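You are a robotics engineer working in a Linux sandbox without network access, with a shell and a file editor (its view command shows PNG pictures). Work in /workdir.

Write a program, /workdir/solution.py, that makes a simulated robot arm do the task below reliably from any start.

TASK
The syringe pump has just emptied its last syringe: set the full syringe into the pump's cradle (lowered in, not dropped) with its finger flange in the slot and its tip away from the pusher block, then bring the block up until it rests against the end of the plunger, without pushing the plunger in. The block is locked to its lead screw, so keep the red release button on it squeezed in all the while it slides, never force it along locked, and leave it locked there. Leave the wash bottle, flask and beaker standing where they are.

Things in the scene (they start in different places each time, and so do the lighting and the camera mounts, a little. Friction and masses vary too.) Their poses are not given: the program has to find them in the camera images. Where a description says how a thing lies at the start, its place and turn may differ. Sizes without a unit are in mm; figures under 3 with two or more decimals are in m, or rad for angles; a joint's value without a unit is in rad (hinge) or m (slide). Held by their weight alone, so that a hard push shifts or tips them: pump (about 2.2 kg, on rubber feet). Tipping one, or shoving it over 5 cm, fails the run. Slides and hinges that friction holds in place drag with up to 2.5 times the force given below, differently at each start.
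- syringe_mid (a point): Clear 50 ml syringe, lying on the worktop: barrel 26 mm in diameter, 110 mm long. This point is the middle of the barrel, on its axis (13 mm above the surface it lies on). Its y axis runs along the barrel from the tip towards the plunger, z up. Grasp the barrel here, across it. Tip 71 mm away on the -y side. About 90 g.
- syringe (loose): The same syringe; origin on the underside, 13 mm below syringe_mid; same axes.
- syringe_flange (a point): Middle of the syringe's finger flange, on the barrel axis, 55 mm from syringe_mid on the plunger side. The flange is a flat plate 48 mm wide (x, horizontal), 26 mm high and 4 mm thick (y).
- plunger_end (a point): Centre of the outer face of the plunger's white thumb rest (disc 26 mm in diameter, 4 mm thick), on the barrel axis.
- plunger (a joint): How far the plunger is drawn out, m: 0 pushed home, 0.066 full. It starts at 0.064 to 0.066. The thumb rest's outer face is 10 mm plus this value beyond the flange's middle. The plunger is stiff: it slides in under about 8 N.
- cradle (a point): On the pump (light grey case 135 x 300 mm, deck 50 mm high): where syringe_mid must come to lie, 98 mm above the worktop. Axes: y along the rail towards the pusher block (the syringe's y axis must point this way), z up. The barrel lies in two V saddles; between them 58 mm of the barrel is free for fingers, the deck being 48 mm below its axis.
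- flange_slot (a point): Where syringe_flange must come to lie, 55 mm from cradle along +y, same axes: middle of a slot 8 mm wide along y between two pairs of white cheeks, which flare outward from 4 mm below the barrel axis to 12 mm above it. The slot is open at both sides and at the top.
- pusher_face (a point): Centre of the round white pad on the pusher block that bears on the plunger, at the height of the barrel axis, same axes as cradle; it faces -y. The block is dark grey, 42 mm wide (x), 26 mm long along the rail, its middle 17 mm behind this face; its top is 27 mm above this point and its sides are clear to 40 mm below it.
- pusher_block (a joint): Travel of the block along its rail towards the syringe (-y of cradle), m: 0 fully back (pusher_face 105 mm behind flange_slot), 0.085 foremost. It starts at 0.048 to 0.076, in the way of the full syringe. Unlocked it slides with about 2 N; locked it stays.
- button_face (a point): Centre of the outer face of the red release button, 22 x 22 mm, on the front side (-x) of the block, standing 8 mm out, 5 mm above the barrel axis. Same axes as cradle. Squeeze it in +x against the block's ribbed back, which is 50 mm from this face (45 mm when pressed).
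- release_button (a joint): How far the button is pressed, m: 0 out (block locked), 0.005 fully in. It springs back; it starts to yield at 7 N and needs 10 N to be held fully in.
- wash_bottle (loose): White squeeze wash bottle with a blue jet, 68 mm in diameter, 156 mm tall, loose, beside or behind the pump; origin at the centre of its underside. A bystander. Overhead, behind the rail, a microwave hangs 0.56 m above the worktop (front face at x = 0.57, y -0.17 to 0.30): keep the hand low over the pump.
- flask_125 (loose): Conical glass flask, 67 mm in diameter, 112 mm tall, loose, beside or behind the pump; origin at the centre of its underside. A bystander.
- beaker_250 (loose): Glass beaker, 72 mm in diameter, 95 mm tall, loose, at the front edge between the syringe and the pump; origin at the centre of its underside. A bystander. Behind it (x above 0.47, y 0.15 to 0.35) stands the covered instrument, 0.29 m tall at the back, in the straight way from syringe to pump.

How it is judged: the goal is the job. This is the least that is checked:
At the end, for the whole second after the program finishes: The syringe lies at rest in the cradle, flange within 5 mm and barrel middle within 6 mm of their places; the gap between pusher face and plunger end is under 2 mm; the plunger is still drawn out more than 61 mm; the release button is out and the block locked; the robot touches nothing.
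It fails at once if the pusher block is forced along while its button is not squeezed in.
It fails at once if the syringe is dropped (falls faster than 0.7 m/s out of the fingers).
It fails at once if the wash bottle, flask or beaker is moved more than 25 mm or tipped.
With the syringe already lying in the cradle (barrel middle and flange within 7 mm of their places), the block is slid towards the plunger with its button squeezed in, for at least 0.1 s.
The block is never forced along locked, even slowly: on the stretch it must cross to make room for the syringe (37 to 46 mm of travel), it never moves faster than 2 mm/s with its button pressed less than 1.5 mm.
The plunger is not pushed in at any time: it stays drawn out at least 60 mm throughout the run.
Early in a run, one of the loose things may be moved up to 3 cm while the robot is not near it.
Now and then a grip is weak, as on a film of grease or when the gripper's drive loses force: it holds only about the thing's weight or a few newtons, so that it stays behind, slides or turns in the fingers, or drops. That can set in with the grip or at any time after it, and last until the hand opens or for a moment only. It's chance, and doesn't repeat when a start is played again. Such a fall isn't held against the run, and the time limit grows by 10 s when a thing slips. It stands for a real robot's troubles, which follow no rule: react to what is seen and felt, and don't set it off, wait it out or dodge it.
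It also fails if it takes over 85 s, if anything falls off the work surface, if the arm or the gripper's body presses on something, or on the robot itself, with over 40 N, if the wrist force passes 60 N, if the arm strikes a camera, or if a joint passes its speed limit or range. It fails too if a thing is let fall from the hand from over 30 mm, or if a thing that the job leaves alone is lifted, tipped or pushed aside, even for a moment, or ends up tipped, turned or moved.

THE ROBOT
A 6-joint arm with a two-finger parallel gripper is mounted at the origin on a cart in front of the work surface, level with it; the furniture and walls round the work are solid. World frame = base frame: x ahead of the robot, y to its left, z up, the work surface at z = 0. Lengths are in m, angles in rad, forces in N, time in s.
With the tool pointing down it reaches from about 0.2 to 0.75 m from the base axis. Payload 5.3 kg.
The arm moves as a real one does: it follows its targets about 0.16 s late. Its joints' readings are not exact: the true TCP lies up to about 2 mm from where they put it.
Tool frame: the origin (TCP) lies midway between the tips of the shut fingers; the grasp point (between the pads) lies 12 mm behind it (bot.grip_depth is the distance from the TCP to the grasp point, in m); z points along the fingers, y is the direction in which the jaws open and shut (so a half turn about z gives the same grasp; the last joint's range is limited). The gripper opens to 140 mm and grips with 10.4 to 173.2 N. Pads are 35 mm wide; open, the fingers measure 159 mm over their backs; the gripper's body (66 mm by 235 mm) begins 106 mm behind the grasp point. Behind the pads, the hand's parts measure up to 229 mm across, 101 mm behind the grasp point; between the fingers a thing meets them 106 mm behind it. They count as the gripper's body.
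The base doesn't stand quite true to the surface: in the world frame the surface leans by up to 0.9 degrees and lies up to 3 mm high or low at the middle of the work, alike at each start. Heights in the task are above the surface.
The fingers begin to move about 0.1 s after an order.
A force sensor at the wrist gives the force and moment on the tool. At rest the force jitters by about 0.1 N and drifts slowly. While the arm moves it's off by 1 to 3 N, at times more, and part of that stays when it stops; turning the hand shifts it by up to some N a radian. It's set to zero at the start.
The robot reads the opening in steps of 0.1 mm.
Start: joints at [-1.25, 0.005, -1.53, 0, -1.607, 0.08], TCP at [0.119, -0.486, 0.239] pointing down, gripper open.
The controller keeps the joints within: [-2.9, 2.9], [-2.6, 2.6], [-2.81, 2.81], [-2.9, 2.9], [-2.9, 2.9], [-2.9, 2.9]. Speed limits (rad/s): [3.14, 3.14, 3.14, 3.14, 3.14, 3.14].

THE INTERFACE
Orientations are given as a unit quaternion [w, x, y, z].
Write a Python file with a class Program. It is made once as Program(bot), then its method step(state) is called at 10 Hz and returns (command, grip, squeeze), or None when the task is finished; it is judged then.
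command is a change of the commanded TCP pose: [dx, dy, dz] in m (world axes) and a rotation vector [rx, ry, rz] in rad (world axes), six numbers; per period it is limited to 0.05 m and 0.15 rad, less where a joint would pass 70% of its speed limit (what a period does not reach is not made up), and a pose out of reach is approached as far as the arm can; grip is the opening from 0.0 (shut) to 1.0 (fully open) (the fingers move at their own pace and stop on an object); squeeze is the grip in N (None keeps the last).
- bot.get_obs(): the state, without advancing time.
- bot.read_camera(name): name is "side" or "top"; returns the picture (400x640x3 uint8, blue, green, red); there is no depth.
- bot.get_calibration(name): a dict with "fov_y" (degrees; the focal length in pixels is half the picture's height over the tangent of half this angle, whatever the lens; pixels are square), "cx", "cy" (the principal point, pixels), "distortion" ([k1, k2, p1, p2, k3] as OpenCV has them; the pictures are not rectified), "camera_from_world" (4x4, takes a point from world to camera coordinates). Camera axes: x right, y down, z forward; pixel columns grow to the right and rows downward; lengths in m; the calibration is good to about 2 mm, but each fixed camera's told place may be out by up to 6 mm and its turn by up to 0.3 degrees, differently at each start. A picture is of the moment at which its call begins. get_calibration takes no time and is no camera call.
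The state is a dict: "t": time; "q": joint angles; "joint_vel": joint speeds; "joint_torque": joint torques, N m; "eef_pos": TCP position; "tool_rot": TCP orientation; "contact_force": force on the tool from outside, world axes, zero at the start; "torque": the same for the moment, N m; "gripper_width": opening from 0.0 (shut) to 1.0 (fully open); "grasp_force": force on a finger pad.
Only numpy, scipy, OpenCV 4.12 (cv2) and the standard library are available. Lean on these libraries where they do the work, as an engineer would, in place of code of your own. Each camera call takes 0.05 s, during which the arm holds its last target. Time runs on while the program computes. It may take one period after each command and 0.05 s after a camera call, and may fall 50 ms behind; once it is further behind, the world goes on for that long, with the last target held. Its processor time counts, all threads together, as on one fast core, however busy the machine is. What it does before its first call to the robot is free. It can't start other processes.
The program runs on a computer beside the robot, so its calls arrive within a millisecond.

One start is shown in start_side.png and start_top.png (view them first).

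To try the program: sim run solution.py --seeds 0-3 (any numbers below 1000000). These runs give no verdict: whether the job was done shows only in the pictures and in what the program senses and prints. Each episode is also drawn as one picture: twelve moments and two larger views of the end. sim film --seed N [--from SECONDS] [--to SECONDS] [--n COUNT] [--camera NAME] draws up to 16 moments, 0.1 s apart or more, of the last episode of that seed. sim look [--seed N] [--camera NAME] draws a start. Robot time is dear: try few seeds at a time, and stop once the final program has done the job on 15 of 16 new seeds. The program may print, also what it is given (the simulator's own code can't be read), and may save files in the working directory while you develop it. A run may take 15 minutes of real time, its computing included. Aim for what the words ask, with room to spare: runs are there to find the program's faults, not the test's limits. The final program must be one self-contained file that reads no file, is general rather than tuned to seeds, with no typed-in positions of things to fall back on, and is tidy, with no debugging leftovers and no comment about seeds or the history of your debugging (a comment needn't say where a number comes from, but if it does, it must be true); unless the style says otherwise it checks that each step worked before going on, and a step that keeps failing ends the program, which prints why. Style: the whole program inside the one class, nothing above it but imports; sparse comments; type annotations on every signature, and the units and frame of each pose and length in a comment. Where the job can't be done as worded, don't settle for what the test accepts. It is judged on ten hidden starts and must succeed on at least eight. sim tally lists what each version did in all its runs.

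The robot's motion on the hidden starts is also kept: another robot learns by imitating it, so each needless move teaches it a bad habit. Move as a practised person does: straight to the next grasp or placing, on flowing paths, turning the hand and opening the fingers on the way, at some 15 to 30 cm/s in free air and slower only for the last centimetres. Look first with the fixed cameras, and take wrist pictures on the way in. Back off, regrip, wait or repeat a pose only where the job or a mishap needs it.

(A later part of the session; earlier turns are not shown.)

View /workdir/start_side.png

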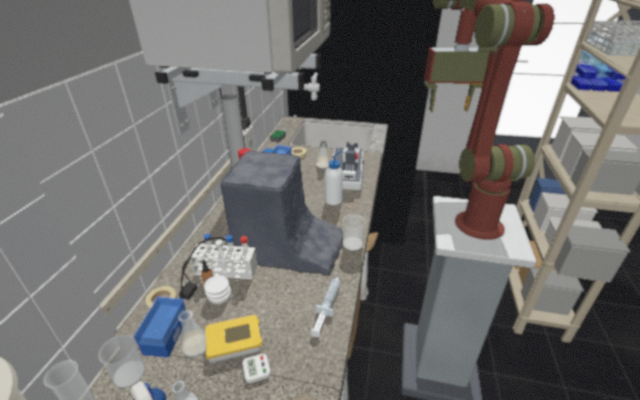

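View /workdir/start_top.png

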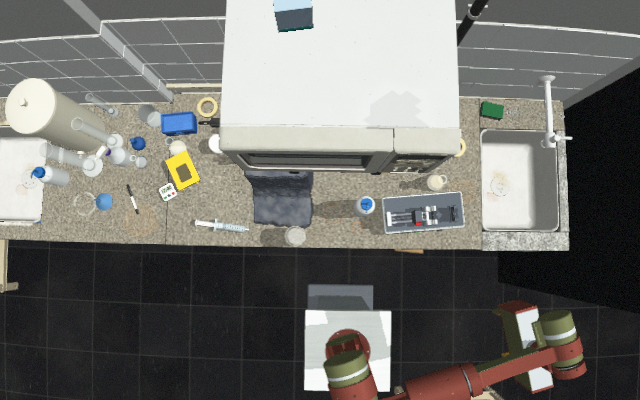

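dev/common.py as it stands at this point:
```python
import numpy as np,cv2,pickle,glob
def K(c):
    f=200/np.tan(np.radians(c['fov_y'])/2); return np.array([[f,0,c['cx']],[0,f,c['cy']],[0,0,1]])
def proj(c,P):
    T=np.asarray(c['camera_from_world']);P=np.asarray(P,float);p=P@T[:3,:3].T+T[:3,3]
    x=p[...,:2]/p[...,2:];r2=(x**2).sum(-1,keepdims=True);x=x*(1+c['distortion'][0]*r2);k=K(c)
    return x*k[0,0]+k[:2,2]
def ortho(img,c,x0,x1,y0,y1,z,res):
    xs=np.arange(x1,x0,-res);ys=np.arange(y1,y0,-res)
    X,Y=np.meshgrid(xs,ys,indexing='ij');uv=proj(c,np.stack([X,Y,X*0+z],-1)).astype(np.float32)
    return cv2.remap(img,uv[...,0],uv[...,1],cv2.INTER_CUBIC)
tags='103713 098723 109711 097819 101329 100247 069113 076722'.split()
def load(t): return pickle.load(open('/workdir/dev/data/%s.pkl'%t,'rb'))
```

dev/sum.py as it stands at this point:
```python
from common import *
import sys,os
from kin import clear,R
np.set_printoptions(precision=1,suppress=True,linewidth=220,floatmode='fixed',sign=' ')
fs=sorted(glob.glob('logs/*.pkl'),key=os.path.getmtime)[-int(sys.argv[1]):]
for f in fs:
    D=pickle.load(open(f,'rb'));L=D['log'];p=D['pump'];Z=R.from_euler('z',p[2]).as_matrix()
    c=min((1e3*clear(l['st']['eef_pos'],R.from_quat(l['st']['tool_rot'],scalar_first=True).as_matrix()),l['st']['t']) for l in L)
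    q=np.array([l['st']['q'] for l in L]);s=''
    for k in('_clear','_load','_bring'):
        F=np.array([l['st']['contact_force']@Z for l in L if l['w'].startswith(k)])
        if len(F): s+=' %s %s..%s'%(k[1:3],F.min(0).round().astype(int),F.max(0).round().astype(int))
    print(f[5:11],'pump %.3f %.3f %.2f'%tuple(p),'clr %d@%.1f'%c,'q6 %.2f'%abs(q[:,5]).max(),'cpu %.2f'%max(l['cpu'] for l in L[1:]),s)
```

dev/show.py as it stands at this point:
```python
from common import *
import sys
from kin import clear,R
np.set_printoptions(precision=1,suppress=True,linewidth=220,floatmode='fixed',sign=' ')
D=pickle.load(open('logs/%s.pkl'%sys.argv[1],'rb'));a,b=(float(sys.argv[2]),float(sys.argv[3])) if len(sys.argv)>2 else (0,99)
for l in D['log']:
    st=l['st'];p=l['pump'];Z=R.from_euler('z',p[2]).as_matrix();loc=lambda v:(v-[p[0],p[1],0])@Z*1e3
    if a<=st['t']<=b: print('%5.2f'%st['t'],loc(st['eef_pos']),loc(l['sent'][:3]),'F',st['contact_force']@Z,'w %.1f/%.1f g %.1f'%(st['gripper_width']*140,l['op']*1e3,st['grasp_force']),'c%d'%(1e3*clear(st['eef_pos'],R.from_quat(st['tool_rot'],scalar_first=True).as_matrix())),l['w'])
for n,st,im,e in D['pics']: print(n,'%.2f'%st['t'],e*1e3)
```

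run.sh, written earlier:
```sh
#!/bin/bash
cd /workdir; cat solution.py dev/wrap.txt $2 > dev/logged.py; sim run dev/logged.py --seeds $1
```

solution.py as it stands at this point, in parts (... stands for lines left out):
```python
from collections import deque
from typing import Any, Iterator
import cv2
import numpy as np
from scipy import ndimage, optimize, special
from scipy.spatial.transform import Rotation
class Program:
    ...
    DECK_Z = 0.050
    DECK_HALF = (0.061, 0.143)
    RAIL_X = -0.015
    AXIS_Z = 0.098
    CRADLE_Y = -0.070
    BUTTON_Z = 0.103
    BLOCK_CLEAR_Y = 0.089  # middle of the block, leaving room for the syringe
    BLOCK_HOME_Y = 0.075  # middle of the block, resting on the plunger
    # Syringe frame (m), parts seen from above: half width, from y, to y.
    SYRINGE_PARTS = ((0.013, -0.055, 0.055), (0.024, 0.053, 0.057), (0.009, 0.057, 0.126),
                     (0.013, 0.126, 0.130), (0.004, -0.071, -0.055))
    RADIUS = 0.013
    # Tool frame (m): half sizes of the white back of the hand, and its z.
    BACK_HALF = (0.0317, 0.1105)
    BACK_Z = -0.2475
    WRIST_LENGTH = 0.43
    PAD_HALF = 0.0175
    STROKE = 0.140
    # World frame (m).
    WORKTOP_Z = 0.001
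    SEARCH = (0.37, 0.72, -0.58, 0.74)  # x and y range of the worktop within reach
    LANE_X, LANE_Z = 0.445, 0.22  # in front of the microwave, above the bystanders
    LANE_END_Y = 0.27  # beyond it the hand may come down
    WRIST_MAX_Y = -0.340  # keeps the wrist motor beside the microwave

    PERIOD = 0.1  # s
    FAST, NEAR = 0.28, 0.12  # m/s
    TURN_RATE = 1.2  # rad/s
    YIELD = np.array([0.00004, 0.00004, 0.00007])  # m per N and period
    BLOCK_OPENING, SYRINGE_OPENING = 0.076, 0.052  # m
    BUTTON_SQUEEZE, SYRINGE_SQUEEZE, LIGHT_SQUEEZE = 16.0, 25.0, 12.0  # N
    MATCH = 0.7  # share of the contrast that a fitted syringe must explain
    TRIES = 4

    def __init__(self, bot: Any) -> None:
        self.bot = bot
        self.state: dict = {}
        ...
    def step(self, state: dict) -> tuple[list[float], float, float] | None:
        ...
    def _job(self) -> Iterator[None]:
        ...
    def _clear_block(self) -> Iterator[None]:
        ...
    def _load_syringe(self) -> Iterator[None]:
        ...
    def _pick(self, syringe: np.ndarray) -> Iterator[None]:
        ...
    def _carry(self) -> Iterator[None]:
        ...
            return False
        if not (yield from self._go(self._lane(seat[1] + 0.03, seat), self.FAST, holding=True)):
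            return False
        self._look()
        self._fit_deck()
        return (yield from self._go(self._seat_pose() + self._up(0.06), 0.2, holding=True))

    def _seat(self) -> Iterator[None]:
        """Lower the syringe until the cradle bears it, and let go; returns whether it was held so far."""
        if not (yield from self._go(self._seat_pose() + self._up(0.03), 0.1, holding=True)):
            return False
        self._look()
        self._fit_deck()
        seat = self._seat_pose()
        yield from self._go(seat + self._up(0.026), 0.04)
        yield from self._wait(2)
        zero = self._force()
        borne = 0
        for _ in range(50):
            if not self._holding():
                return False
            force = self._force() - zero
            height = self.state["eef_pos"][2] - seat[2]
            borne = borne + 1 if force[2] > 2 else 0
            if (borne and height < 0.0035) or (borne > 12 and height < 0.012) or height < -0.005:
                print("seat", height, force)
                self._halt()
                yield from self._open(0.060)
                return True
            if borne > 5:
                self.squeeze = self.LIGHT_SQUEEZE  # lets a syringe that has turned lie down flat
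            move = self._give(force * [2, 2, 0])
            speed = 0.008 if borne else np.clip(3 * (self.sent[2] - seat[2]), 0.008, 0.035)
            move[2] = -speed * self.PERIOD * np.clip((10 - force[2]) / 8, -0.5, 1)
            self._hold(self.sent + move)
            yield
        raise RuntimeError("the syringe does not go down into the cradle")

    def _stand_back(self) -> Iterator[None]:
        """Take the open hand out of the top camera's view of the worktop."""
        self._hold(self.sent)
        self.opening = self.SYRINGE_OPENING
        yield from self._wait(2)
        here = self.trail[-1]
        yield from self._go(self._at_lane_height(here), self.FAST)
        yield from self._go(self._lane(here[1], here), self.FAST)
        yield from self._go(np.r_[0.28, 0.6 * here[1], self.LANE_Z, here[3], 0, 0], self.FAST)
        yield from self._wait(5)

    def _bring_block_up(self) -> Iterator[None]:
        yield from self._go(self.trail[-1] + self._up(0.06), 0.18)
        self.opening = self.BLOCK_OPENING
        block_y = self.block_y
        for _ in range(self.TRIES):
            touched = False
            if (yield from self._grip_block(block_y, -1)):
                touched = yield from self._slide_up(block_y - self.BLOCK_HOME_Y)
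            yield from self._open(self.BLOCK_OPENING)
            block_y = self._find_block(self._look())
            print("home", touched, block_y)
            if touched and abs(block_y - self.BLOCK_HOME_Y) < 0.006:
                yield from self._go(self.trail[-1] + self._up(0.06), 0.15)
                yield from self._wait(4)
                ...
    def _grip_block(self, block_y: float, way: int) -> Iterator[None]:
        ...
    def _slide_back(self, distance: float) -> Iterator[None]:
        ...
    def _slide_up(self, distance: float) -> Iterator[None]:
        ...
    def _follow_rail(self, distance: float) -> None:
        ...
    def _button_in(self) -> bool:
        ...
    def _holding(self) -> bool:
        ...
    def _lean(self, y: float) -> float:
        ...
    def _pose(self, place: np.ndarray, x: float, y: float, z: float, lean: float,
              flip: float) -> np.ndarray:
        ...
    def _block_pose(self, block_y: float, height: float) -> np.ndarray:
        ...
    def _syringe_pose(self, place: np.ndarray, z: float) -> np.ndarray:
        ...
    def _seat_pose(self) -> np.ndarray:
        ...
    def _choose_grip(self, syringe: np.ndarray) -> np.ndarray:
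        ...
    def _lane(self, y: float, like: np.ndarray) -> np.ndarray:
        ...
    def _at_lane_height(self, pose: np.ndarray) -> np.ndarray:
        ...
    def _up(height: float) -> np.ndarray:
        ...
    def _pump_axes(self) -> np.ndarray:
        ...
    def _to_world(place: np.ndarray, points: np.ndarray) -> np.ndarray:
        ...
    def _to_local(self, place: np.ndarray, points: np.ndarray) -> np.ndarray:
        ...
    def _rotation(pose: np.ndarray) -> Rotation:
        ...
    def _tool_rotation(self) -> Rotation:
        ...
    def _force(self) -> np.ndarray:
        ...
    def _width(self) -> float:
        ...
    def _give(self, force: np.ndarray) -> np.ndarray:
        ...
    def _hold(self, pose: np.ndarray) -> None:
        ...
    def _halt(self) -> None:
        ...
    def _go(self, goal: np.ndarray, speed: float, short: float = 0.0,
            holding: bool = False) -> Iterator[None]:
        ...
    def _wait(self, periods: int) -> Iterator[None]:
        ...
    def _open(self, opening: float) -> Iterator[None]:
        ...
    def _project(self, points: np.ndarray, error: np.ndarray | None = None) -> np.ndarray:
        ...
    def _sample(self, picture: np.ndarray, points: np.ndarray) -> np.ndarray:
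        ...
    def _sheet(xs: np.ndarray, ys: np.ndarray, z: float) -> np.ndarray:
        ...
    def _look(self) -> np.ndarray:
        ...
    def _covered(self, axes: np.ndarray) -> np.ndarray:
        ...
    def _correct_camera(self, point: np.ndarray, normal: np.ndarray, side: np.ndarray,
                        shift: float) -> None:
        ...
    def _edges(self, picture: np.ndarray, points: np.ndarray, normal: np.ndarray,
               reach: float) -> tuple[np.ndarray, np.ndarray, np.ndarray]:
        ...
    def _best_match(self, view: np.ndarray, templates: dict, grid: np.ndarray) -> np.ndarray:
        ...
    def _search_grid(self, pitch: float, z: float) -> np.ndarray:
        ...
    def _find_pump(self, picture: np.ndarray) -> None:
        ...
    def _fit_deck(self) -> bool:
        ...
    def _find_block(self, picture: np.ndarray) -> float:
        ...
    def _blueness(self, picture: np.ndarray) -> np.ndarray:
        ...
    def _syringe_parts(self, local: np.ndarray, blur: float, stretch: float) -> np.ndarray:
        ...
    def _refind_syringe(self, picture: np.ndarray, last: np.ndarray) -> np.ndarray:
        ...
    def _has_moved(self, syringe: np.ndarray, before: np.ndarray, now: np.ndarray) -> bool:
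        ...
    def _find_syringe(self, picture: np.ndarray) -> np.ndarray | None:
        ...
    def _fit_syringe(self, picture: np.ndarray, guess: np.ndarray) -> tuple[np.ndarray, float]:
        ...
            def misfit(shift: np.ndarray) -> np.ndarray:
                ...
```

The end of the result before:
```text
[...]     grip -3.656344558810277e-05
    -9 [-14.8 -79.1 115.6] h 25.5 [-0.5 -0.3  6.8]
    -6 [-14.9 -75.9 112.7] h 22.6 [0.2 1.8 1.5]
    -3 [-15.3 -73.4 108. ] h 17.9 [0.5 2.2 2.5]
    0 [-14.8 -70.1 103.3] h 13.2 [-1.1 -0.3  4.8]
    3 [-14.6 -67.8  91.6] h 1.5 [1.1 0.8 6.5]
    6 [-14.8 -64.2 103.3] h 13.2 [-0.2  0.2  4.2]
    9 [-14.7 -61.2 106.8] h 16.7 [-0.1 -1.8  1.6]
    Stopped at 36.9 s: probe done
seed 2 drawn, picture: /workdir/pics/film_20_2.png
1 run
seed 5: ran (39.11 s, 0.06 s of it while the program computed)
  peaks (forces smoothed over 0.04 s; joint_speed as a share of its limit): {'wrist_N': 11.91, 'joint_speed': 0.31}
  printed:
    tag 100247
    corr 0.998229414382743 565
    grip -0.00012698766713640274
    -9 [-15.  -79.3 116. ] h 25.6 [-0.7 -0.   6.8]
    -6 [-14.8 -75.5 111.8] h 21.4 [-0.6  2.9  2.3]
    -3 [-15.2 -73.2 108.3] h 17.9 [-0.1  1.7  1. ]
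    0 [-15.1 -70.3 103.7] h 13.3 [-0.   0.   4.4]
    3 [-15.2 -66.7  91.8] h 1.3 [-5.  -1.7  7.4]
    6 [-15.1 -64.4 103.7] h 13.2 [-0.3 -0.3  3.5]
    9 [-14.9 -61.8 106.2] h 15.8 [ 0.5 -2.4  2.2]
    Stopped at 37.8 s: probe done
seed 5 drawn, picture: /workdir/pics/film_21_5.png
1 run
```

```bash
cd /workdir/dev; cat > s1.py <<'E'
from common import *
import sys;sys.path.insert(0,'..')
from solution import Program
d0=load(tags[0]);np.set_printoptions(precision=1,suppress=True,linewidth=220)
items=[(t,load(t)['top'][0],load(t)['top_cal']) for t in tags]+[(s,cv2.imread('looks/w%d.png'%s),d0['top_cal']) for s in range(21,57)]
A=[];B=[];res=.0002;ys=np.arange(.15,-.09,-res);xs=np.arange(.035,-.035,-res);Y=[];fl=[];C=[]
for t,im,c in items:
    p=Program(None);p.calibration=c;pic=np.dstack([im.astype(np.float32),np.zeros((400,640),np.float32)]);s=p._find_syringe(pic)
    W=p._to_world(s,p._sheet(xs,ys,.014));A.append(p._sample(pic,W)[...,:3]);b=p._sample(p._blueness(pic),W);B.append(b);yaw=(s[2]+np.pi)%(2*np.pi)-np.pi;Y.append(yaw)
    w=b[(abs(xs)>.016)&(abs(xs)<.022)].mean(0);m=abs(ys-.055)<.012;w=np.clip(w[m]-.3*w[m].max(),0,None);fl.append((w*ys[m]).sum()/w.sum())
    p._find_pump(pic);C.append(p._sample(pic,p._to_world(p.pump,p._sheet(xs*1.2-.015,ys-.05,.105)))[...,:3])
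Y=np.array(Y);fl=np.array(fl)*1e3;o=np.argsort(Y);print(np.c_[Y,fl][o].T);print(fl.mean(),fl.std())
out=[]
for m in (Y<-.7,abs(Y)<.3):
    out+=[np.mean(np.array(A)[m],0),np.dstack([np.mean(np.array(B)[m],0)*3+30]*3)]
out=[np.clip(v,0,255).astype(np.uint8) for v in out]
for v in out:
    for y in(-.071,-.055,.055,.13):u=int((.15-y)/res);cv2.line(v,(u,0),(u,60),(0,0,255));cv2.line(v,(u,290),(u,350),(0,0,255))
v=np.mean(C,0).astype(np.uint8)
for y in(-.031,-.015,.001):u=int((.10-y)/res);cv2.line(v,(u,0),(u,200),(0,0,255))
cv2.imwrite('a.png',np.vstack(out+[v]))
E
python3 s1.py
```

View /workdir/dev/a.png

```text
[[-1.2 -1.1 -1.1 -1.  -0.9 -0.9 -0.8 -0.8 -0.8 -0.7 -0.7 -0.7 -0.6 -0.6 -0.6 -0.5 -0.5 -0.5 -0.5 -0.5 -0.4 -0.4 -0.4 -0.4 -0.4 -0.3 -0.2 -0.2 -0.2 -0.2 -0.1 -0.1 -0.  -0.   0.   0.1  0.1  0.1  0.1  0.4  0.4  0.4  0.4
   0.5]
 [55.2 55.  55.  54.8 55.6 54.8 54.6 54.9 54.9 54.5 54.8 55.  55.  54.2 55.1 54.5 55.3 54.1 54.5 55.  54.6 54.6 54.6 54.3 54.5 54.3 54.2 54.5 54.1 54.5 54.4 54.9 54.5 54.6 55.  54.6 55.2 54.9 54.2 55.1 54.4 54.7 55.1
  55. ]]
54.72443686497525 0.3505621887530781
```

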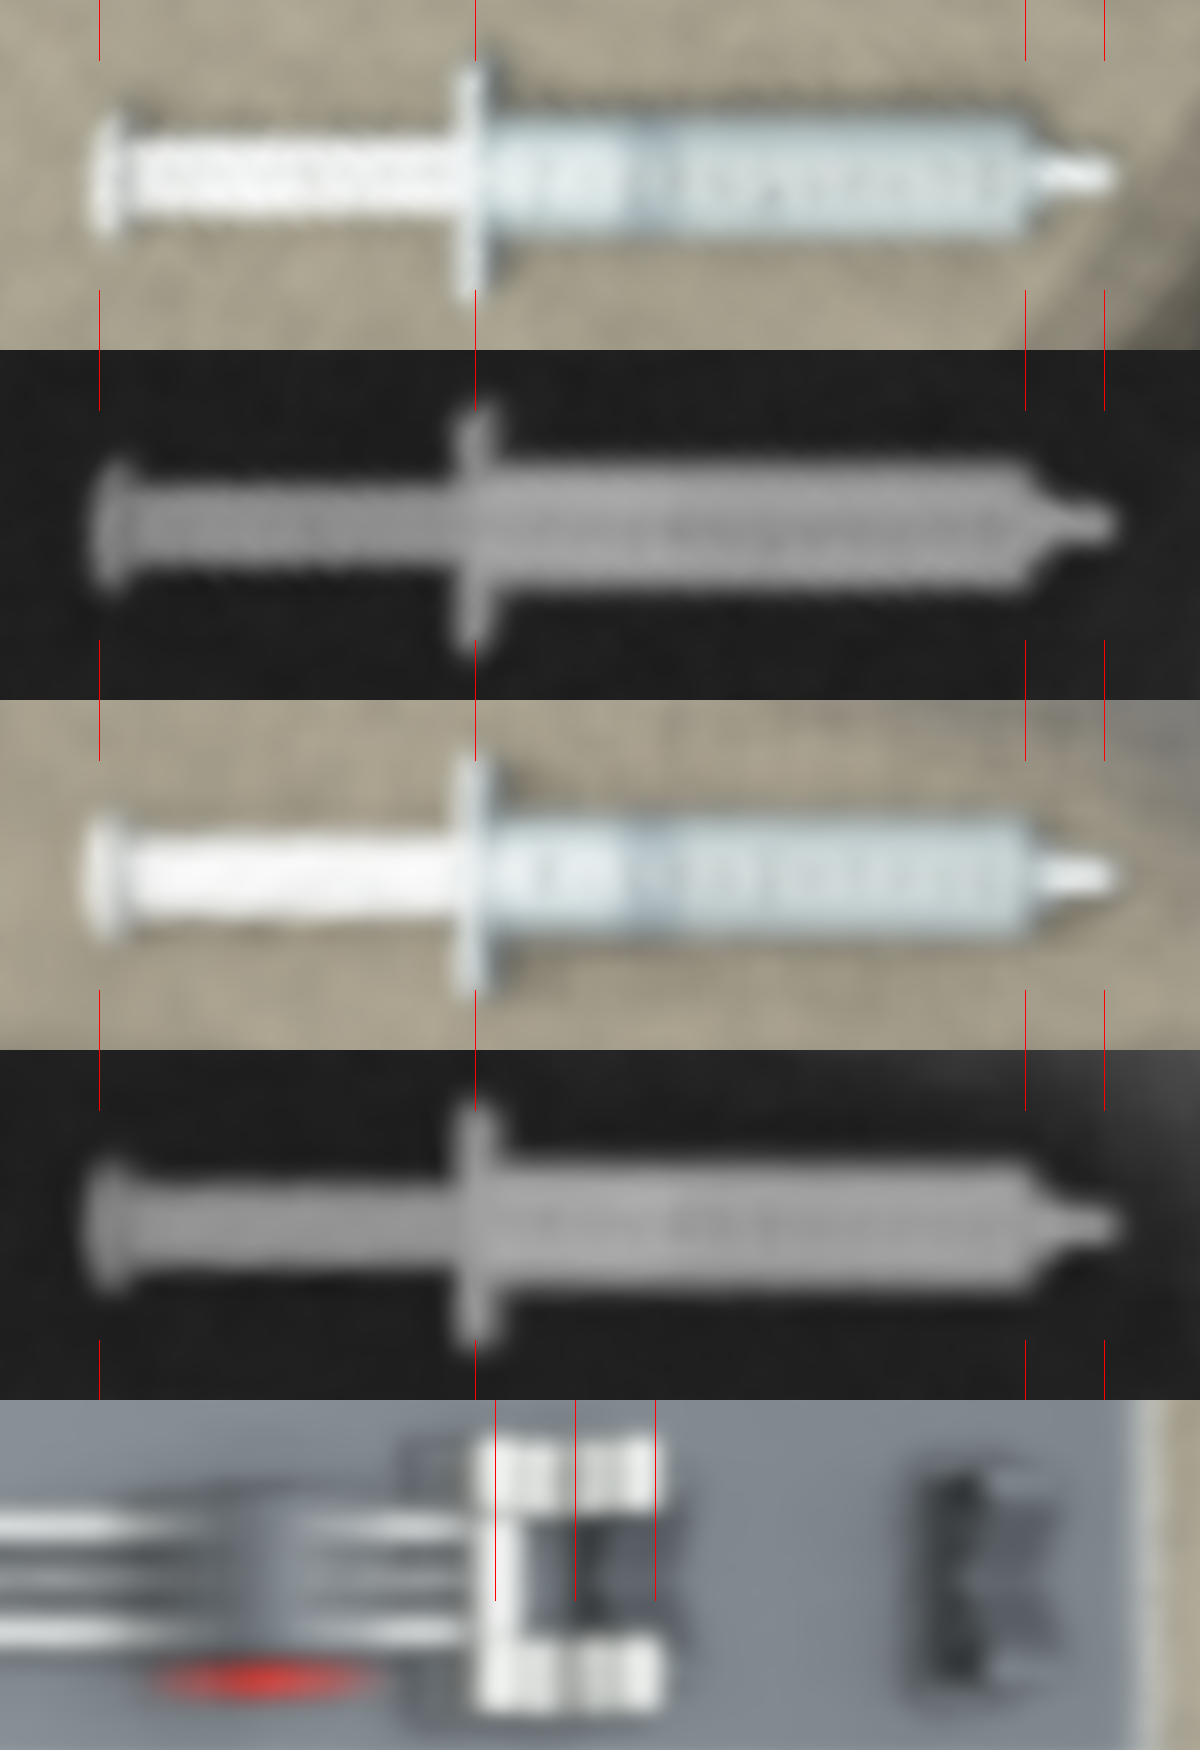

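```bash
cd /workdir; cat > dev/edit3.py <<'E'
s=open('solution.py').read()
def rep(a,b):
    global s
    assert a in s,a
    s=s.replace(a,b)
rep("BACK_Z = -0.2475","BACK_Z = -0.242")
rep("= 16.0, 25.0, 12.0","= 16.0, 45.0, 12.0")
a=s.index("    def _seat(self)");b=s.index("    def _stand_back(")
s=s[:a]+'''    def _seat(self) -> Iterator[None]:
        """Lower the syringe into the cradle and let go; returns whether it stayed in the hand until then."""
        if not (yield from self._go(self._seat_pose() + self._up(0.04), 0.1, holding=True)):
            return False
        self._look()
        self._fit_deck()
        aim, along = self.grip_shift, self._pump_axes()[1]
        clear = 0.028
        for nudge in (0.003, -0.006, 0.003, None):
            yield from self._go(self._seat_pose() + self._up(clear), 0.05)
            yield from self._wait(3)
            height, force = yield from self._lower(2.0)
            print("seat", height, force)
            if not self._holding() or height < self.IN_SLOT or nudge is None:
                break
            print(f"The flange meets the cheeks {height * 1000:.0f} mm up; shifting.")
            # The flare shows the way by its push; the flat ledge at its foot does not.
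            if height > 0.015 and abs(force @ along) > 0.5 * force[2]:
                nudge = np.sign(force @ along) * (0.006 + 0.66 * (height - 0.0175))
            self.grip_shift = np.clip(self.grip_shift + nudge, aim - 0.009, aim + 0.009)
            clear = height + 0.005
        if self._holding() and height > self.SEATED:
            print("The syringe has slipped in the fingers; easing it down flat.")
            self.squeeze = self.LIGHT_SQUEEZE
            height, force = yield from self._lower(12.0)
            print("seat", height, force)
        if not self._holding():
            return False
        if height > self.IN_SLOT:
            raise RuntimeError("the syringe does not go down into the cradle")
        yield from self._open(0.060)
        return True

    def _lower(self, limit: float) -> Iterator[None]:
        """Go down until pushed back with limit (N); returns the height (m) above the seat and the force."""
        seat_z = self._seat_pose()[2]
        across = self._pump_axes()[0]
        zero = self._force() if limit < 5 else self.zero
        self.zero = zero
        for _ in range(80):
            force = self._force() - zero
            height = self.state["eef_pos"][2] - seat_z
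            if np.linalg.norm(force - across * (force @ across)) > limit or height < -0.004 or not self._holding():
                break
            speed = 0.014 if height > 0.006 else 0.008
            self._hold(self.sent + self._give(across * (force @ across)) - self._up(speed * self.PERIOD))
            yield
        self._halt()
        return height, force

'''+s[b:]
rep("    # Syringe frame","    # Heights (m) of the hand above its seat pose at which the syringe is borne.\n    SEATED, IN_SLOT = 0.004, 0.0105\n    # Syringe frame")
open('solution.py','w').write(s)
E
python3 dev/edit3.py
cat > dev/probe2.txt <<'E'

_B2 = Program
class Program(_B2):
    def _lower(s, limit):
        h, f = yield from super()._lower(limit)
        if h < .004:
            al = np.r_[s._pump_axes()[1], 0, 0, 0]; y = lambda: s._to_local(s.pump, s.state['eef_pos'])[1]
            y0 = s._to_local(s.pump, s._seat_pose()[:3])[1]
            yield from s._go(s.sent + s._up(.005), .03); yield from s._wait(6); z = s._force(); w = []
            for d in (1, -1):
                for i in range(60):
                    if -d * (s._force() - z) @ al[:3] > 1.5: break
                    s._hold(s.sent + d * al * .0004); yield
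                w.append(y() - y0); s._halt()
            print('WALLS', np.round(np.array(w) * 1e3, 1), 'centre %.1f' % (np.mean(w) * 1e3))
            raise RuntimeError('probe done')
        return h, f
E
dev/run.sh 0-7 dev/probe2.txt | grep -v drawn; cd dev; python3 sum.py 8
```

```text
seed 0: ran (22.2 s, 0.05 s of it while the program computed)
  peaks (forces smoothed over 0.04 s; joint_speed as a share of its limit): {'wrist_N': 9.9, 'joint_speed': 0.29}
  printed:
    tag 103713
    corr 0.9972634498378027 523
    grip 0.0003217677371917843
    WALLS [ 3.1 -1.2] centre 1.0
    Stopped at 20.9 s: probe done
seed 1: ran (21.82 s, 0.07 s of it while the program computed)
  peaks (forces smoothed over 0.04 s; joint_speed as a share of its limit): {'wrist_N': 8.57, 'joint_speed': 0.37}
  printed:
    tag 098723
    corr 0.9977604329627263 717
    grip 0.00018168330180563374
    WALLS [ 0.9 -3.1] centre -1.1
    Stopped at 20.5 s: probe done
seed 2: ran (21.42 s, 0.07 s of it while the program computed)
  peaks (forces smoothed over 0.04 s; joint_speed as a share of its limit): {'wrist_N': 13.47, 'joint_speed': 0.28}
  printed:
    tag 109711
    corr 0.9979480065071127 543
    grip 0.0008985996314294547
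    WALLS [-0.  -0.1] centre -0.0
    Stopped at 20.1 s: probe done
seed 3: ran (24.0 s, 0.05 s of it while the program computed)
  peaks (forces smoothed over 0.04 s; joint_speed as a share of its limit): {'wrist_N': 19.85, 'joint_speed': 0.33}
  printed:
    tag 097819
    corr 0.9971272236727271 670
    grip -0.0005722100737319992
    seat 0.011220314527008862 [1.40615564 0.94758163 2.68163334]
    The flange meets the cheeks 11 mm up; shifting.
    seat 0.010761988907414033 [ 1.42345381 -5.78542616  0.10110542]
    The flange meets the cheeks 11 mm up; shifting.
    seat 0.01609511266710338 [0.76928521 2.37646776 1.18283669]
    The flange meets the cheeks 16 mm up; shifting.
    seat 0.012462720507513209 [ 0.18619745 -2.23709152  0.99638494]
    The syringe has slipped in the fingers; easing it down flat.
    WALLS [-1.  -1.1] centre -1.1
    Stopped at 22.7 s: probe done
seed 4: ran (22.61 s, 0.06 s of it while the program computed)
  peaks (forces smoothed over 0.04 s; joint_speed as a share of its limit): {'wrist_N': 9.6, 'joint_speed': 0.26}
  printed:
    tag 101329
    corr 0.9975906361119522 615
    grip -0.00017565321378642927
    WALLS [ 1.2 -2.8] centre -0.8
    Stopped at 21.3 s: probe done
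seed 5: ran (21.9 s, 0.05 s of it while the program computed)
  peaks (forces smoothed over 0.04 s; joint_speed as a share of its limit): {'wrist_N': 14.06, 'joint_speed': 0.31}
  printed:
    tag 100247
    corr 0.9982342281520984 573
    grip -0.00044442498205689524
    seat 0.006715729244595972 [-0.23521052  0.16815223  2.0058624 ]
    The syringe has slipped in the fingers; easing it down flat.
    WALLS [ 3.  -0.6] centre 1.2
    Stopped at 20.6 s: probe done
seed 6: ran (22.62 s, 0.07 s of it while the program computed)
  peaks (forces smoothed over 0.04 s; joint_speed as a share of its limit): {'wrist_N': 9.86, 'joint_speed': 0.3}
  printed:
    tag 069113
    corr 0.9969051499039723 577
    grip -0.00038023045116288825
    WALLS [ 2.  -2.1] centre -0.0
    Stopped at 21.3 s: probe done
seed 7: ran (22.61 s, 0.06 s of it while the program computed)
  peaks (forces smoothed over 0.04 s; joint_speed as a share of its limit): {'wrist_N': 9.0, 'joint_speed': 0.28}
  printed:
    tag 076722
    corr 0.9951006000458209 520
    grip 0.0003401789350766229
    WALLS [ 3.  -1.1] centre 1.0
    Stopped at 21.3 s: probe done
8 run
098723 pump 0.566 -0.237 0.23 clr 18@6.2 q6 2.31 cpu 0.14  cl [-7 -4 -7]..[ 7  1  4] lo [-3 -2 -5]..[ 3  4  4]
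103713 pump 0.502 -0.273 -0.06 clr 24@14.2 q6 1.94 cpu 0.12  cl [-8 -3 -9]..[ 6  1  4] lo [ -2 -10  -3]..[ 4  2  3]
097819 pump 0.527 -0.329 0.12 clr 25@6.2 q6 2.29 cpu 0.13  cl [-8 -3 -7]..[ 6  2  3] lo [-12  -7  -4]..[  2   3  17]
109711 pump 0.479 -0.269 -0.03 clr 28@13.4 q6 2.32 cpu 0.13  cl [-8 -3 -9]..[ 4  1  5] lo [-2 -4 -3]..[  2   2  13]
101329 pump 0.492 -0.290 0.05 clr 25@14.6 q6 2.20 cpu 0.13  cl [-8 -5 -7]..[ 4  2  6] lo [-2 -8 -5]..[ 4  3  4]
100247 pump 0.481 -0.256 0.20 clr 24@13.8 q6 2.32 cpu 0.12  cl [-7 -5 -8]..[ 6  1  5] lo [-6 -9 -4]..[  2   2  13]
069113 pump 0.483 -0.289 0.05 clr 27@14.6 q6 2.21 cpu 0.14  cl [-9 -3 -7]..[ 3  2  5] lo [ -4 -11  -3]..[ 1  2  4]
076722 pump 0.516 -0.237 0.00 clr 26@14.4 q6 2.12 cpu 0.13  cl [-8 -5 -8]..[ 5  1  5] lo [-6 -8 -3]..[ 2  3  5]
```

```bash
cd /workdir/dev; python3 show.py 097819 14.6 23|grep -v ^top | cut -c1-150;  python3 show.py 100247 14.6 17.6|grep -v ^top
```

```text
14.70 [-23.4 -65.9 150.9] [-14.8 -70.5 128.0] F [-0.8 -0.5 -1.1] w 25.3/0.0 g 45.0 c92 _load_syringe/_seat/_go
14.80 [-18.5 -69.0 142.4] [-14.9 -70.5 122.5] F [-0.6 -0.9 -2.4] w 25.3/0.0 g 45.0 c94 _load_syringe/_seat/_wait
14.90 [-14.2 -72.2 136.7] [-15.0 -70.6 119.5] F [-0.4 -1.6 -0.9] w 25.3/0.0 g 45.0 c94 _load_syringe/_seat/_wait
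15.00 [-13.5 -72.6 130.0] [-15.0 -70.6 118.0] F [-0.6 -0.8 -2.0] w 25.3/0.0 g 45.0 c95 _load_syringe/_seat/_wait
15.10 [-14.1 -72.1 124.4] [-15.0 -70.6 116.6] F [-0.6 -0.8 -1.2] w 25.3/0.0 g 45.0 c95 _load_syringe/_seat/_lower/_lower
15.20 [-14.6 -71.7 120.9] [-15.0 -70.6 115.2] F [-0.7 -0.6 -0.9] w 25.3/0.0 g 45.0 c95 _load_syringe/_seat/_lower/_lower
15.30 [-14.9 -71.5 118.7] [-15.0 -70.6 113.8] F [-0.8 -0.8 -1.4] w 25.3/0.0 g 45.0 c95 _load_syringe/_seat/_lower/_lower
15.40 [-15.0 -71.3 116.9] [-15.0 -70.6 112.4] F [-0.5 -0.5 -1.6] w 25.3/0.0 g 45.0 c96 _load_syringe/_seat/_lower/_lower
15.50 [-15.1 -71.3 115.3] [-15.0 -70.6 111.0] F [-0.3 -0.5 -1.4] w 25.3/0.0 g 45.0 c96 _load_syringe/_seat/_lower/_lower
15.60 [-15.2 -71.2 113.7] [-15.0 -70.6 109.6] F [-0.7 -0.3 -1.5] w 25.3/0.0 g 45.0 c96 _load_syringe/_seat/_lower/_lower
15.70 [-15.2 -71.2 112.3] [-15.0 -70.6 108.2] F [ 0.1 -0.8 -1.3] w 25.3/0.0 g 45.0 c96 _load_syringe/_seat/_lower/_lower
15.80 [-15.2 -71.2 110.8] [-15.0 -70.6 106.8] F [-0.2 -0.8 -1.1] w 25.3/0.0 g 45.0 c96 _load_syringe/_seat/_lower/_lower
15.90 [-15.2 -71.1 109.4] [-15.0 -70.6 105.4] F [-0.9 -0.6 -1.2] w 25.3/0.0 g 45.0 c96 _load_syringe/_seat/_lower/_lower
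16.00 [-15.3 -71.1 108.0] [-15.0 -70.6 104.0] F [-0.4 -0.8 -1.2] w 25.3/0.0 g 45.0 c96 _load_syringe/_seat/_lower/_lower
16.10 [-15.3 -71.1 106.6] [-15.0 -70.6 102.6] F [-0.8 -0.6 -1.7] w 25.3/0.0 g 45.0 c96 _load_syringe/_seat/_lower/_lower
16.20 [-15.2 -71.1 105.2] [-15.0 -70.6 101.2] F [-0.7 -0.6 -1.1] w 25.3/0.0 g 45.0 c97 _load_syringe/_seat/_lower/_lower
16.30 [-15.3 -71.1 103.8] [-15.0 -70.6  99.8] F [-0.7 -0.6 -0.8] w 25.3/0.0 g 45.0 c97 _load_syringe/_seat/_lower/_lower
16.40 [-15.2 -71.1 102.4] [-15.0 -70.6  98.4] F [-1.0 -0.8 -1.1] w 25.3/0.0 g 45.0 c97 _load_syringe/_seat/_lower/_lower
16.50 [-15.0 -71.3 101.2] [-15.0 -70.4 102.5] F [ 0.9  0.0  1.5] w 25.3/0.0 g 45.0 c97 _load_syringe/_seat/_go
16.60 [-14.6 -71.4 100.8] [-15.0 -69.4 103.7] F [ 0.5 -0.8  2.5] w 25.3/0.0 g 45.0 c97 _load_syringe/_seat/_wait
16.70 [-14.6 -71.3 100.7] [-15.0 -68.5 105.0] F [-0.3 -1.4  2.5] w 25.3/0.0 g 45.0 c97 _load_syringe/_seat/_wait
16.80 [-14.4 -71.1 100.7] [-15.0 -67.6 106.2] F [-2.4 -1.4  2.1] w 25.3/0.0 g 45.0 c97 _load_syringe/_seat/_wait
16.90 [-14.7 -69.9 100.7] [-15.0 -67.6 104.8] F [ 0.9 -0.6  0.9] w 25.3/0.0 g 45.0 c96 _load_syringe/_seat/_lower/_lower
17.00 [-14.8 -69.2 100.8] [-14.9 -70.3 102.0] F [ 1.6 -6.5  1.0] w 25.3/0.0 g 45.0 c96 _load_syringe/_seat/_go
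17.10 [-14.8 -69.2 100.9] [-14.9 -71.4 103.3] F [ 1.3 -6.1 -0.2] w 25.3/0.0 g 45.0 c96 _load_syringe/_seat/_wait
17.20 [-14.8 -69.2 100.9] [-15.0 -72.5 104.5] F [ 1.4 -6.0 -0.1] w 25.3/0.0 g 45.0 c96 _load_syringe/_seat/_wait
17.30 [-14.7 -69.2 101.0] [-15.0 -73.6 105.8] F [-0.5 -3.9 -1.4] w 25.3/0.0 g 45.0 c96 _load_syringe/_seat/_wait
17.40 [-14.7 -69.2 102.6] [-15.0 -73.6 104.4] F [-1.0 -0.6 -1.7] w 25.3/0.0 g 45.0 c95 _load_syringe/_seat/_lower/_lower
17.50 [-14.1 -70.3 105.2] [-15.0 -73.6 103.0] F [-0.5 -0.7 -1.3] w 25.3/0.0 g 45.0 c96 _load_syringe/_seat/_lower/_lower
17.60 [-14.0 -71.8 106.1] [-14.3 -70.9 107.3] F [ 0.0  1.7 -0.5] w 25.3/0.0 g 45.0 c97 _load_syringe/_seat/_go
17.70 [-14.3 -71.8 105.3] [-14.5 -70.1 108.6] F [-0.5  0.9 -1.6] w 25.3/0.0 g 45.0 c97 _load_syringe/_seat/_wait
17.80 [-14.6 -71.6 105.6] [-14.8 -69.3 109.8] F [-0.7 -0.5 -0.8] w 25.3/0.0 g 45.0 c97 _load_syringe/_seat/_wait
17.90 [-15.2 -71.0 105.9] [-15.0 -68.5 111.1] F [-0.8 -0.7 -1.3] w 25.3/0.0 g 45.0 c97 _load_syringe/_seat/_wait
18.00 [-15.9 -70.4 105.9] [-15.0 -68.5 109.7] F [-0.4 -0.6 -1.3] w 25.3/0.0 g 45.0 c97 _load_syringe/_seat/_lower/_lower
18.10 [-16.3 -70.1 106.7] [-15.0 -68.5 108.3] F [-1.2 -0.4 -1.3] w 25.3/0.0 g 45.0 c97 _load_syringe/_seat/_lower/_lower
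18.20 [-16.0 -70.3 108.2] [-15.0 -68.5 106.9] F [-0.3 -1.2 -1.2] w 25.3/0.0 g 45.0 c97 _load_syringe/_seat/_lower/_lower
18.30 [-15.9 -70.5 109.4] [-15.0 -68.5 105.5] F [-0.1 -0.4 -1.1] w 25.3/0.0 g 45.0 c96 _load_syringe/_seat/_lower/_lower
18.40 [-15.9 -70.2 109.8] [-15.0 -68.5 104.1] F [-0.2 -1.2 -0.8] w 25.3/0.0 g 45.0 c96 _load_syringe/_seat/_lower/_lower
18.50 [-16.3 -69.1 108.2] [-15.0 -68.5 102.7] F [-0.3 -0.8 -1.3] w 25.3/0.0 g 45.0 c95 _load_syringe/_seat/_lower/_lower
18.60 [-15.7 -68.9 106.3] [-15.0 -68.5 101.3] F [-0.4 -0.2 -1.3] w 25.3/0.0 g 45.0 c95 _load_syringe/_seat/_lower/_lower
18.70 [-15.3 -68.9 104.8] [-15.0 -68.5  99.9] F [-1.0 -0.9 -1.2] w 25.3/0.0 g 45.0 c95 _load_syringe/_seat/_lower/_lower
18.80 [-15.0 -69.0 103.6] [-15.0 -68.5  98.5] F [-0.5 -2.0 -0.8] w 25.3/0.0 g 45.0 c95 _load_syringe/_seat/_lower/_lower
18.90 [-14.8 -69.1 102.5] [-15.0 -68.5  97.1] F [-0.5 -2.8 -0.3] w 25.3/0.0 g 45.0 c95 _load_syringe/_seat/_lower/_lower
19.00 [-14.7 -69.2 101.4] [-15.0 -68.5  95.7] F [-0.9 -3.2 -0.4] w 25.7/0.0 g 12.0 c95 _load_syringe/_seat/_lower/_lower
19.10 [-14.6 -69.3 100.4] [-15.0 -68.5  94.3] F [-1.1 -3.3  2.7] w 25.7/0.0 g 12.0 c95 _load_syringe/_seat/_lower/_lower
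19.20 [-14.5 -69.4  99.6] [-15.0 -68.5  92.9] F [-1.2 -3.0  5.3] w 25.7/0.0 g 12.0 c95 _load_syringe/_seat/_lower/_lower
19.30 [-14.4 -69.5  98.7] [-15.0 -68.5  91.5] F [-1.6 -3.0  5.7] w 25.7/0.0 g 12.0 c95 _load_syringe/_seat/_lower/_lower
19.40 [-14.4 -69.5  97.7] [-15.0 -68.5  90.1] F [-2.0 -3.4  5.5] w 25.7/0.0 g 12.0 c95 _load_syringe/_seat/_lower/_lower
19.50 [-14.4 -69.5  96.7] [-15.1 -68.5  88.7] F [-2.1 -3.2  4.9] w 25.7/0.0 g 12.0 c95 _load_syringe/_seat/_lower/_lower
19.60 [-14.4 -69.5  95.7] [-15.1 -68.5  87.9] F [-2.5 -3.1  5.3] w 25.7/0.0 g 12.0 c95 _load_syringe/_seat/_lower/_lower
19.70 [-14.4 -69.5  94.7] [-15.1 -68.5  87.1] F [-2.2 -2.6  5.9] w 25.7/0.0 g 12.0 c96 _load_syringe/_seat/_lower/_lower
19.80 [-14.4 -69.6  94.0] [-15.2 -68.5  86.3] F [-3.5 -2.4  9.3] w 25.7/0.0 g 12.0 c96 _load_syringe/_seat/_lower/_lower
19.90 [-14.4 -69.6  93.8] [-14.6 -69.3  93.2] F [-5.2 -1.3 15.9] w 25.7/0.0 g 12.0 c96 _load_syringe/_seat/_lower/_go
20.00 [-14.4 -69.6  93.7] [-14.8 -69.0  92.6] F [-5.8 -0.9 17.4] w 25.7/0.0 g 12.0 c96 _load_syringe/_seat/_lower/_wait
20.10 [-14.4 -69.6  93.7] [-15.0 -68.7  91.9] F [-5.7 -1.0 17.2] w 25.7/0.0 g 12.0 c96 _load_syringe/_seat/_lower/_wait
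20.20 [-14.4 -69.6  93.7] [-15.2 -68.5  91.3] F [-5.7 -0.9 17.3] w 25.7/0.0 g 12.0 c96 _load_syringe/_seat/_lower/_wait
20.30 [-14.4 -69.6  93.7] [-15.2 -68.5  91.3] F [-5.8 -0.9 17.3] w 25.7/0.0 g 12.0 c96 _load_syringe/_seat/_lower/_wait
20.40 [-14.4 -69.6  93.7] [-15.2 -68.5  91.3] F [-5.8 -0.9 17.2] w 25.7/0.0 g 12.0 c96 _load_syringe/_seat/_lower/_wait
20.50 [-14.4 -69.6  93.7] [-15.2 -68.5  91.3] F [-5.8 -0.9 17.2] w 25.7/0.0 g 12.0 c96 _load_syringe/_seat/_lower/_wait
20.60 [-14.4 -69.6  93.7] [-15.2 -68.1  91.3] F [-5.8 -1.0 17.2] w 25.7/0.0 g 12.0 c96 _load_syringe/_seat/_lower
20.70 [-14.4 -69.6  93.7] [-15.2 -67.7  91.3] F [-5.8 -0.9 17.3] w 25.7/0.0 g 12.0 c96 _load_syringe/_seat/_lower
20.80 [-14.4 -69.6  93.7] [-15.2 -67.3  91.3] F [-5.8 -0.9 17.3] w 25.7/0.0 g 12.0 c96 _load_syringe/_seat/_lower
20.90 [-14.4 -69.6  93.7] [-15.2 -66.9  91.3] F [-5.9 -1.0 17.1] w 25.7/0.0 g 12.0 c96 _load_syringe/_seat/_lower
21.00 [-14.4 -69.6  93.7] [-15.2 -66.5  91.3] F [-6.6 -1.9 17.1] w 25.7/0.0 g 12.0 c96 _load_syringe/_seat/_lower
21.10 [-14.3 -69.5  93.7] [-15.2 -66.9  91.3] F [-8.1 -3.7 16.4] w 25.7/0.0 g 12.0 c96 _load_syringe/_seat/_lower
21.20 [-14.3 -69.5  93.7] [-15.2 -67.3  91.3] F [-8.4 -4.2 16.2] w 25.7/0.0 g 12.0 c96 _load_syringe/_seat/_lower
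21.30 [-14.3 -69.5  93.7] [-15.2 -67.7  91.3] F [-8.5 -4.2 16.3] w 25.7/0.0 g 12.0 c96 _load_syringe/_seat/_lower
21.40 [-14.3 -69.5  93.7] [-15.2 -68.1  91.3] F [-8.5 -4.3 16.3] w 25.7/0.0 g 12.0 c96 _load_syringe/_seat/_lower
21.50 [-14.3 -69.5  93.7] [-15.2 -68.5  91.3] F [-8.5 -4.2 16.3] w 25.7/0.0 g 12.0 c96 _load_syringe/_seat/_lower
21.60 [-14.3 -69.5  93.7] [-15.2 -68.9  91.3] F [-8.5 -4.1 16.3] w 25.7/0.0 g 12.0 c96 _load_syringe/_seat/_lower
21.70 [-14.3 -69.5  93.7] [-15.2 -69.3  91.3] F [-8.4 -4.2 16.3] w 25.7/0.0 g 12.0 c96 _load_syringe/_seat/_lower
21.80 [-14.3 -69.5  93.7] [-15.2 -69.7  91.3] F [-8.5 -4.2 16.3] w 25.7/0.0 g 12.0 c96 _load_syringe/_seat/_lower
21.90 [-14.3 -69.5  93.7] [-15.2 -70.1  91.3] F [-8.4 -4.2 16.2] w 25.7/0.0 g 12.0 c96 _load_syringe/_seat/_lower
22.00 [-14.3 -69.5  93.7] [-15.2 -70.5  91.3] F [-8.4 -4.2 16.3] w 25.7/0.0 g 12.0 c96 _load_syringe/_seat/_lower
22.10 [-14.3 -69.5  93.7] [-15.2 -70.9  91.3] F [-9.1 -3.7 15.2] w 25.7/0.0 g 12.0 c96 _load_syringe/_seat/_lower
22.20 [-14.3 -69.5  93.8] [-15.2 -71.3  91.3] F [-10.3  -2.4  12.1] w 25.7/0.0 g 12.0 c96 _load_syringe/_seat/_lower
22.30 [-14.2 -69.6  93.8] [-15.2 -71.7  91.3] F [-10.9  -1.2  10.2] w 25.7/0.0 g 12.0 c96 _load_syringe/_seat/_lower
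22.40 [-14.2 -69.5  93.8] [-15.2 -72.1  91.3] F [-11.0  -1.1  12.0] w 25.7/0.0 g 12.0 c96 _load_syringe/_seat/_lower
22.50 [-14.2 -69.6  93.8] [-15.2 -72.5  91.3] F [-11.6  -0.4  12.7] w 25.7/0.0 g 12.0 c96 _load_syringe/_seat/_lower
22.60 [-14.2 -69.6  93.8] [-15.2 -72.9  91.3] F [-12.4   0.3  13.4] w 25.7/0.0 g 12.0 c96 _load_syringe/_seat/_lower
22.70 [-14.2 -69.6  93.8] [-15.2 -72.9  91.3] F [-13.1   1.1  14.0] w 25.7/0.0 g 12.0 c96 
14.60 [-13.7 -71.9 136.8] [-15.0 -70.1 120.1] F [ 0.6 -2.4 -1.1] w 25.3/0.0 g 45.0 c54 _load_syringe/_seat/_wait
14.70 [-14.5 -71.9 129.0] [-15.0 -70.2 118.6] F [ 0.3 -1.7 -1.3] w 25.3/0.0 g 45.0 c55 _load_syringe/_seat/_wait
14.80 [-14.9 -71.4 123.8] [-15.0 -70.2 117.2] F [ 0.0 -1.9 -1.4] w 25.3/0.0 g 45.0 c55 _load_syringe/_seat/_lower/_lower
14.90 [-14.9 -71.0 120.8] [-15.0 -70.2 115.8] F [ 0.2 -1.8 -1.3] w 25.3/0.0 g 45.0 c55 _load_syringe/_seat/_lower/_lower
15.00 [-15.0 -70.8 118.9] [-15.0 -70.2 114.4] F [ 0.3 -1.6 -0.7] w 25.3/0.0 g 45.0 c55 _load_syringe/_seat/_lower/_lower
15.10 [-15.0 -70.7 117.2] [-15.0 -70.2 113.0] F [ 0.2 -1.3 -1.0] w 25.3/0.0 g 45.0 c55 _load_syringe/_seat/_lower/_lower
15.20 [-15.0 -70.6 115.7] [-15.0 -70.2 111.6] F [-0.5 -1.4 -0.7] w 25.3/0.0 g 45.0 c55 _load_syringe/_seat/_lower/_lower
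15.30 [-15.0 -70.6 114.2] [-15.0 -70.2 110.2] F [ 0.0 -1.7 -1.0] w 25.3/0.0 g 45.0 c55 _load_syringe/_seat/_lower/_lower
15.40 [-15.1 -70.5 112.8] [-15.0 -70.2 108.8] F [ 0.4 -1.9 -1.2] w 25.3/0.0 g 45.0 c55 _load_syringe/_seat/_lower/_lower
15.50 [-15.1 -70.5 111.3] [-15.0 -70.2 107.4] F [-0.1 -1.8 -1.0] w 25.3/0.0 g 45.0 c55 _load_syringe/_seat/_lower/_lower
15.60 [-15.1 -70.5 109.9] [-15.0 -70.2 106.0] F [ 0.4 -1.4 -1.2] w 25.3/0.0 g 45.0 c55 _load_syringe/_seat/_lower/_lower
15.70 [-15.1 -70.5 108.5] [-15.0 -70.2 104.6] F [ 0.1 -2.0 -1.2] w 25.3/0.0 g 45.0 c55 _load_syringe/_seat/_lower/_lower
15.80 [-15.1 -70.5 107.1] [-15.0 -70.2 103.2] F [ 0.4 -1.7 -1.0] w 25.3/0.0 g 45.0 c55 _load_syringe/_seat/_lower/_lower
15.90 [-15.1 -70.5 105.7] [-15.0 -70.2 101.8] F [-0.2 -1.7 -0.9] w 25.3/0.0 g 45.0 c55 _load_syringe/_seat/_lower/_lower
16.00 [-15.1 -70.5 104.3] [-15.0 -70.2 100.4] F [ 0.1 -2.0 -0.6] w 25.3/0.0 g 45.0 c55 _load_syringe/_seat/_lower/_lower
16.10 [-15.1 -70.5 102.9] [-15.0 -70.2  99.0] F [ 0.2 -1.7 -0.5] w 25.3/0.0 g 45.0 c55 _load_syringe/_seat/_lower/_lower
16.20 [-15.1 -70.5 101.5] [-15.0 -70.2  97.6] F [ 0.4 -1.8 -0.9] w 25.8/0.0 g 7.2 c55 _load_syringe/_seat/_lower/_lower
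16.30 [-15.1 -70.4 100.1] [-15.0 -70.2  96.2] F [ 0.5 -1.5 -0.6] w 25.3/0.0 g 45.0 c55 _load_syringe/_seat/_lower/_lower
16.40 [-15.1 -70.4  98.7] [-15.0 -70.2  94.8] F [ 0.3 -1.7 -1.0] w 25.3/0.0 g 45.0 c55 _load_syringe/_seat/_lower/_lower
16.50 [-15.1 -70.4  97.3] [-15.0 -70.2  93.4] F [-0.2 -1.7  0.6] w 25.3/0.0 g 45.0 c55 _load_syringe/_seat/_lower/_lower
16.60 [-15.1 -70.5  96.2] [-15.0 -70.2  92.6] F [-1.8 -2.1  4.0] w 25.7/0.0 g 12.0 c55 _load_syringe/_seat/_lower/_lower
16.70 [-15.1 -70.5  95.0] [-15.1 -70.2  91.8] F [-2.6 -2.4  3.7] w 25.7/0.0 g 12.0 c55 _load_syringe/_seat/_lower/_lower
16.80 [-15.1 -70.5  93.9] [-15.2 -70.1  91.0] F [-3.3 -2.7  4.6] w 25.7/0.0 g 12.0 c55 _load_syringe/_seat/_lower/_lower
16.90 [-15.2 -70.5  93.3] [-15.2 -70.4  93.9] F [-5.0 -2.3 11.2] w 25.7/0.0 g 12.0 c55 _load_syringe/_seat/_lower/_go
17.00 [-15.2 -70.5  93.1] [-15.2 -70.3  94.6] F [-5.8 -2.1 13.2] w 25.7/0.0 g 12.0 c55 _load_syringe/_seat/_lower/_wait
17.10 [-15.2 -70.5  93.1] [-15.2 -70.2  95.3] F [-5.9 -2.2 13.3] w 25.7/0.0 g 12.0 c55 _load_syringe/_seat/_lower/_wait
17.20 [-15.2 -70.3  92.9] [-15.2 -70.1  96.0] F [-0.2 -1.2 -1.8] w 25.8/0.0 g 9.0 c55 _load_syringe/_seat/_lower/_wait
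17.30 [-15.1 -70.4  93.0] [-15.2 -70.1  96.0] F [ 0.4 -1.8  0.9] w 25.8/0.0 g 6.8 c55 _load_syringe/_seat/_lower/_wait
17.40 [-15.1 -70.4  93.0] [-15.2 -70.1  96.0] F [-0.4 -1.3 -0.1] w 25.8/0.0 g 6.8 c55 _load_syringe/_seat/_lower/_wait
17.50 [-15.3 -70.3  93.0] [-15.2 -70.1  96.0] F [ 0.4 -1.8 -0.4] w 25.8/0.0 g 6.8 c55 _load_syringe/_seat/_lower/_wait
17.60 [-15.8 -69.8  93.3] [-15.2 -69.7  96.0] F [ 0.6 -1.7 -0.7] w 25.8/0.0 g 6.8 c55 _load_syringe/_seat/_lower
```

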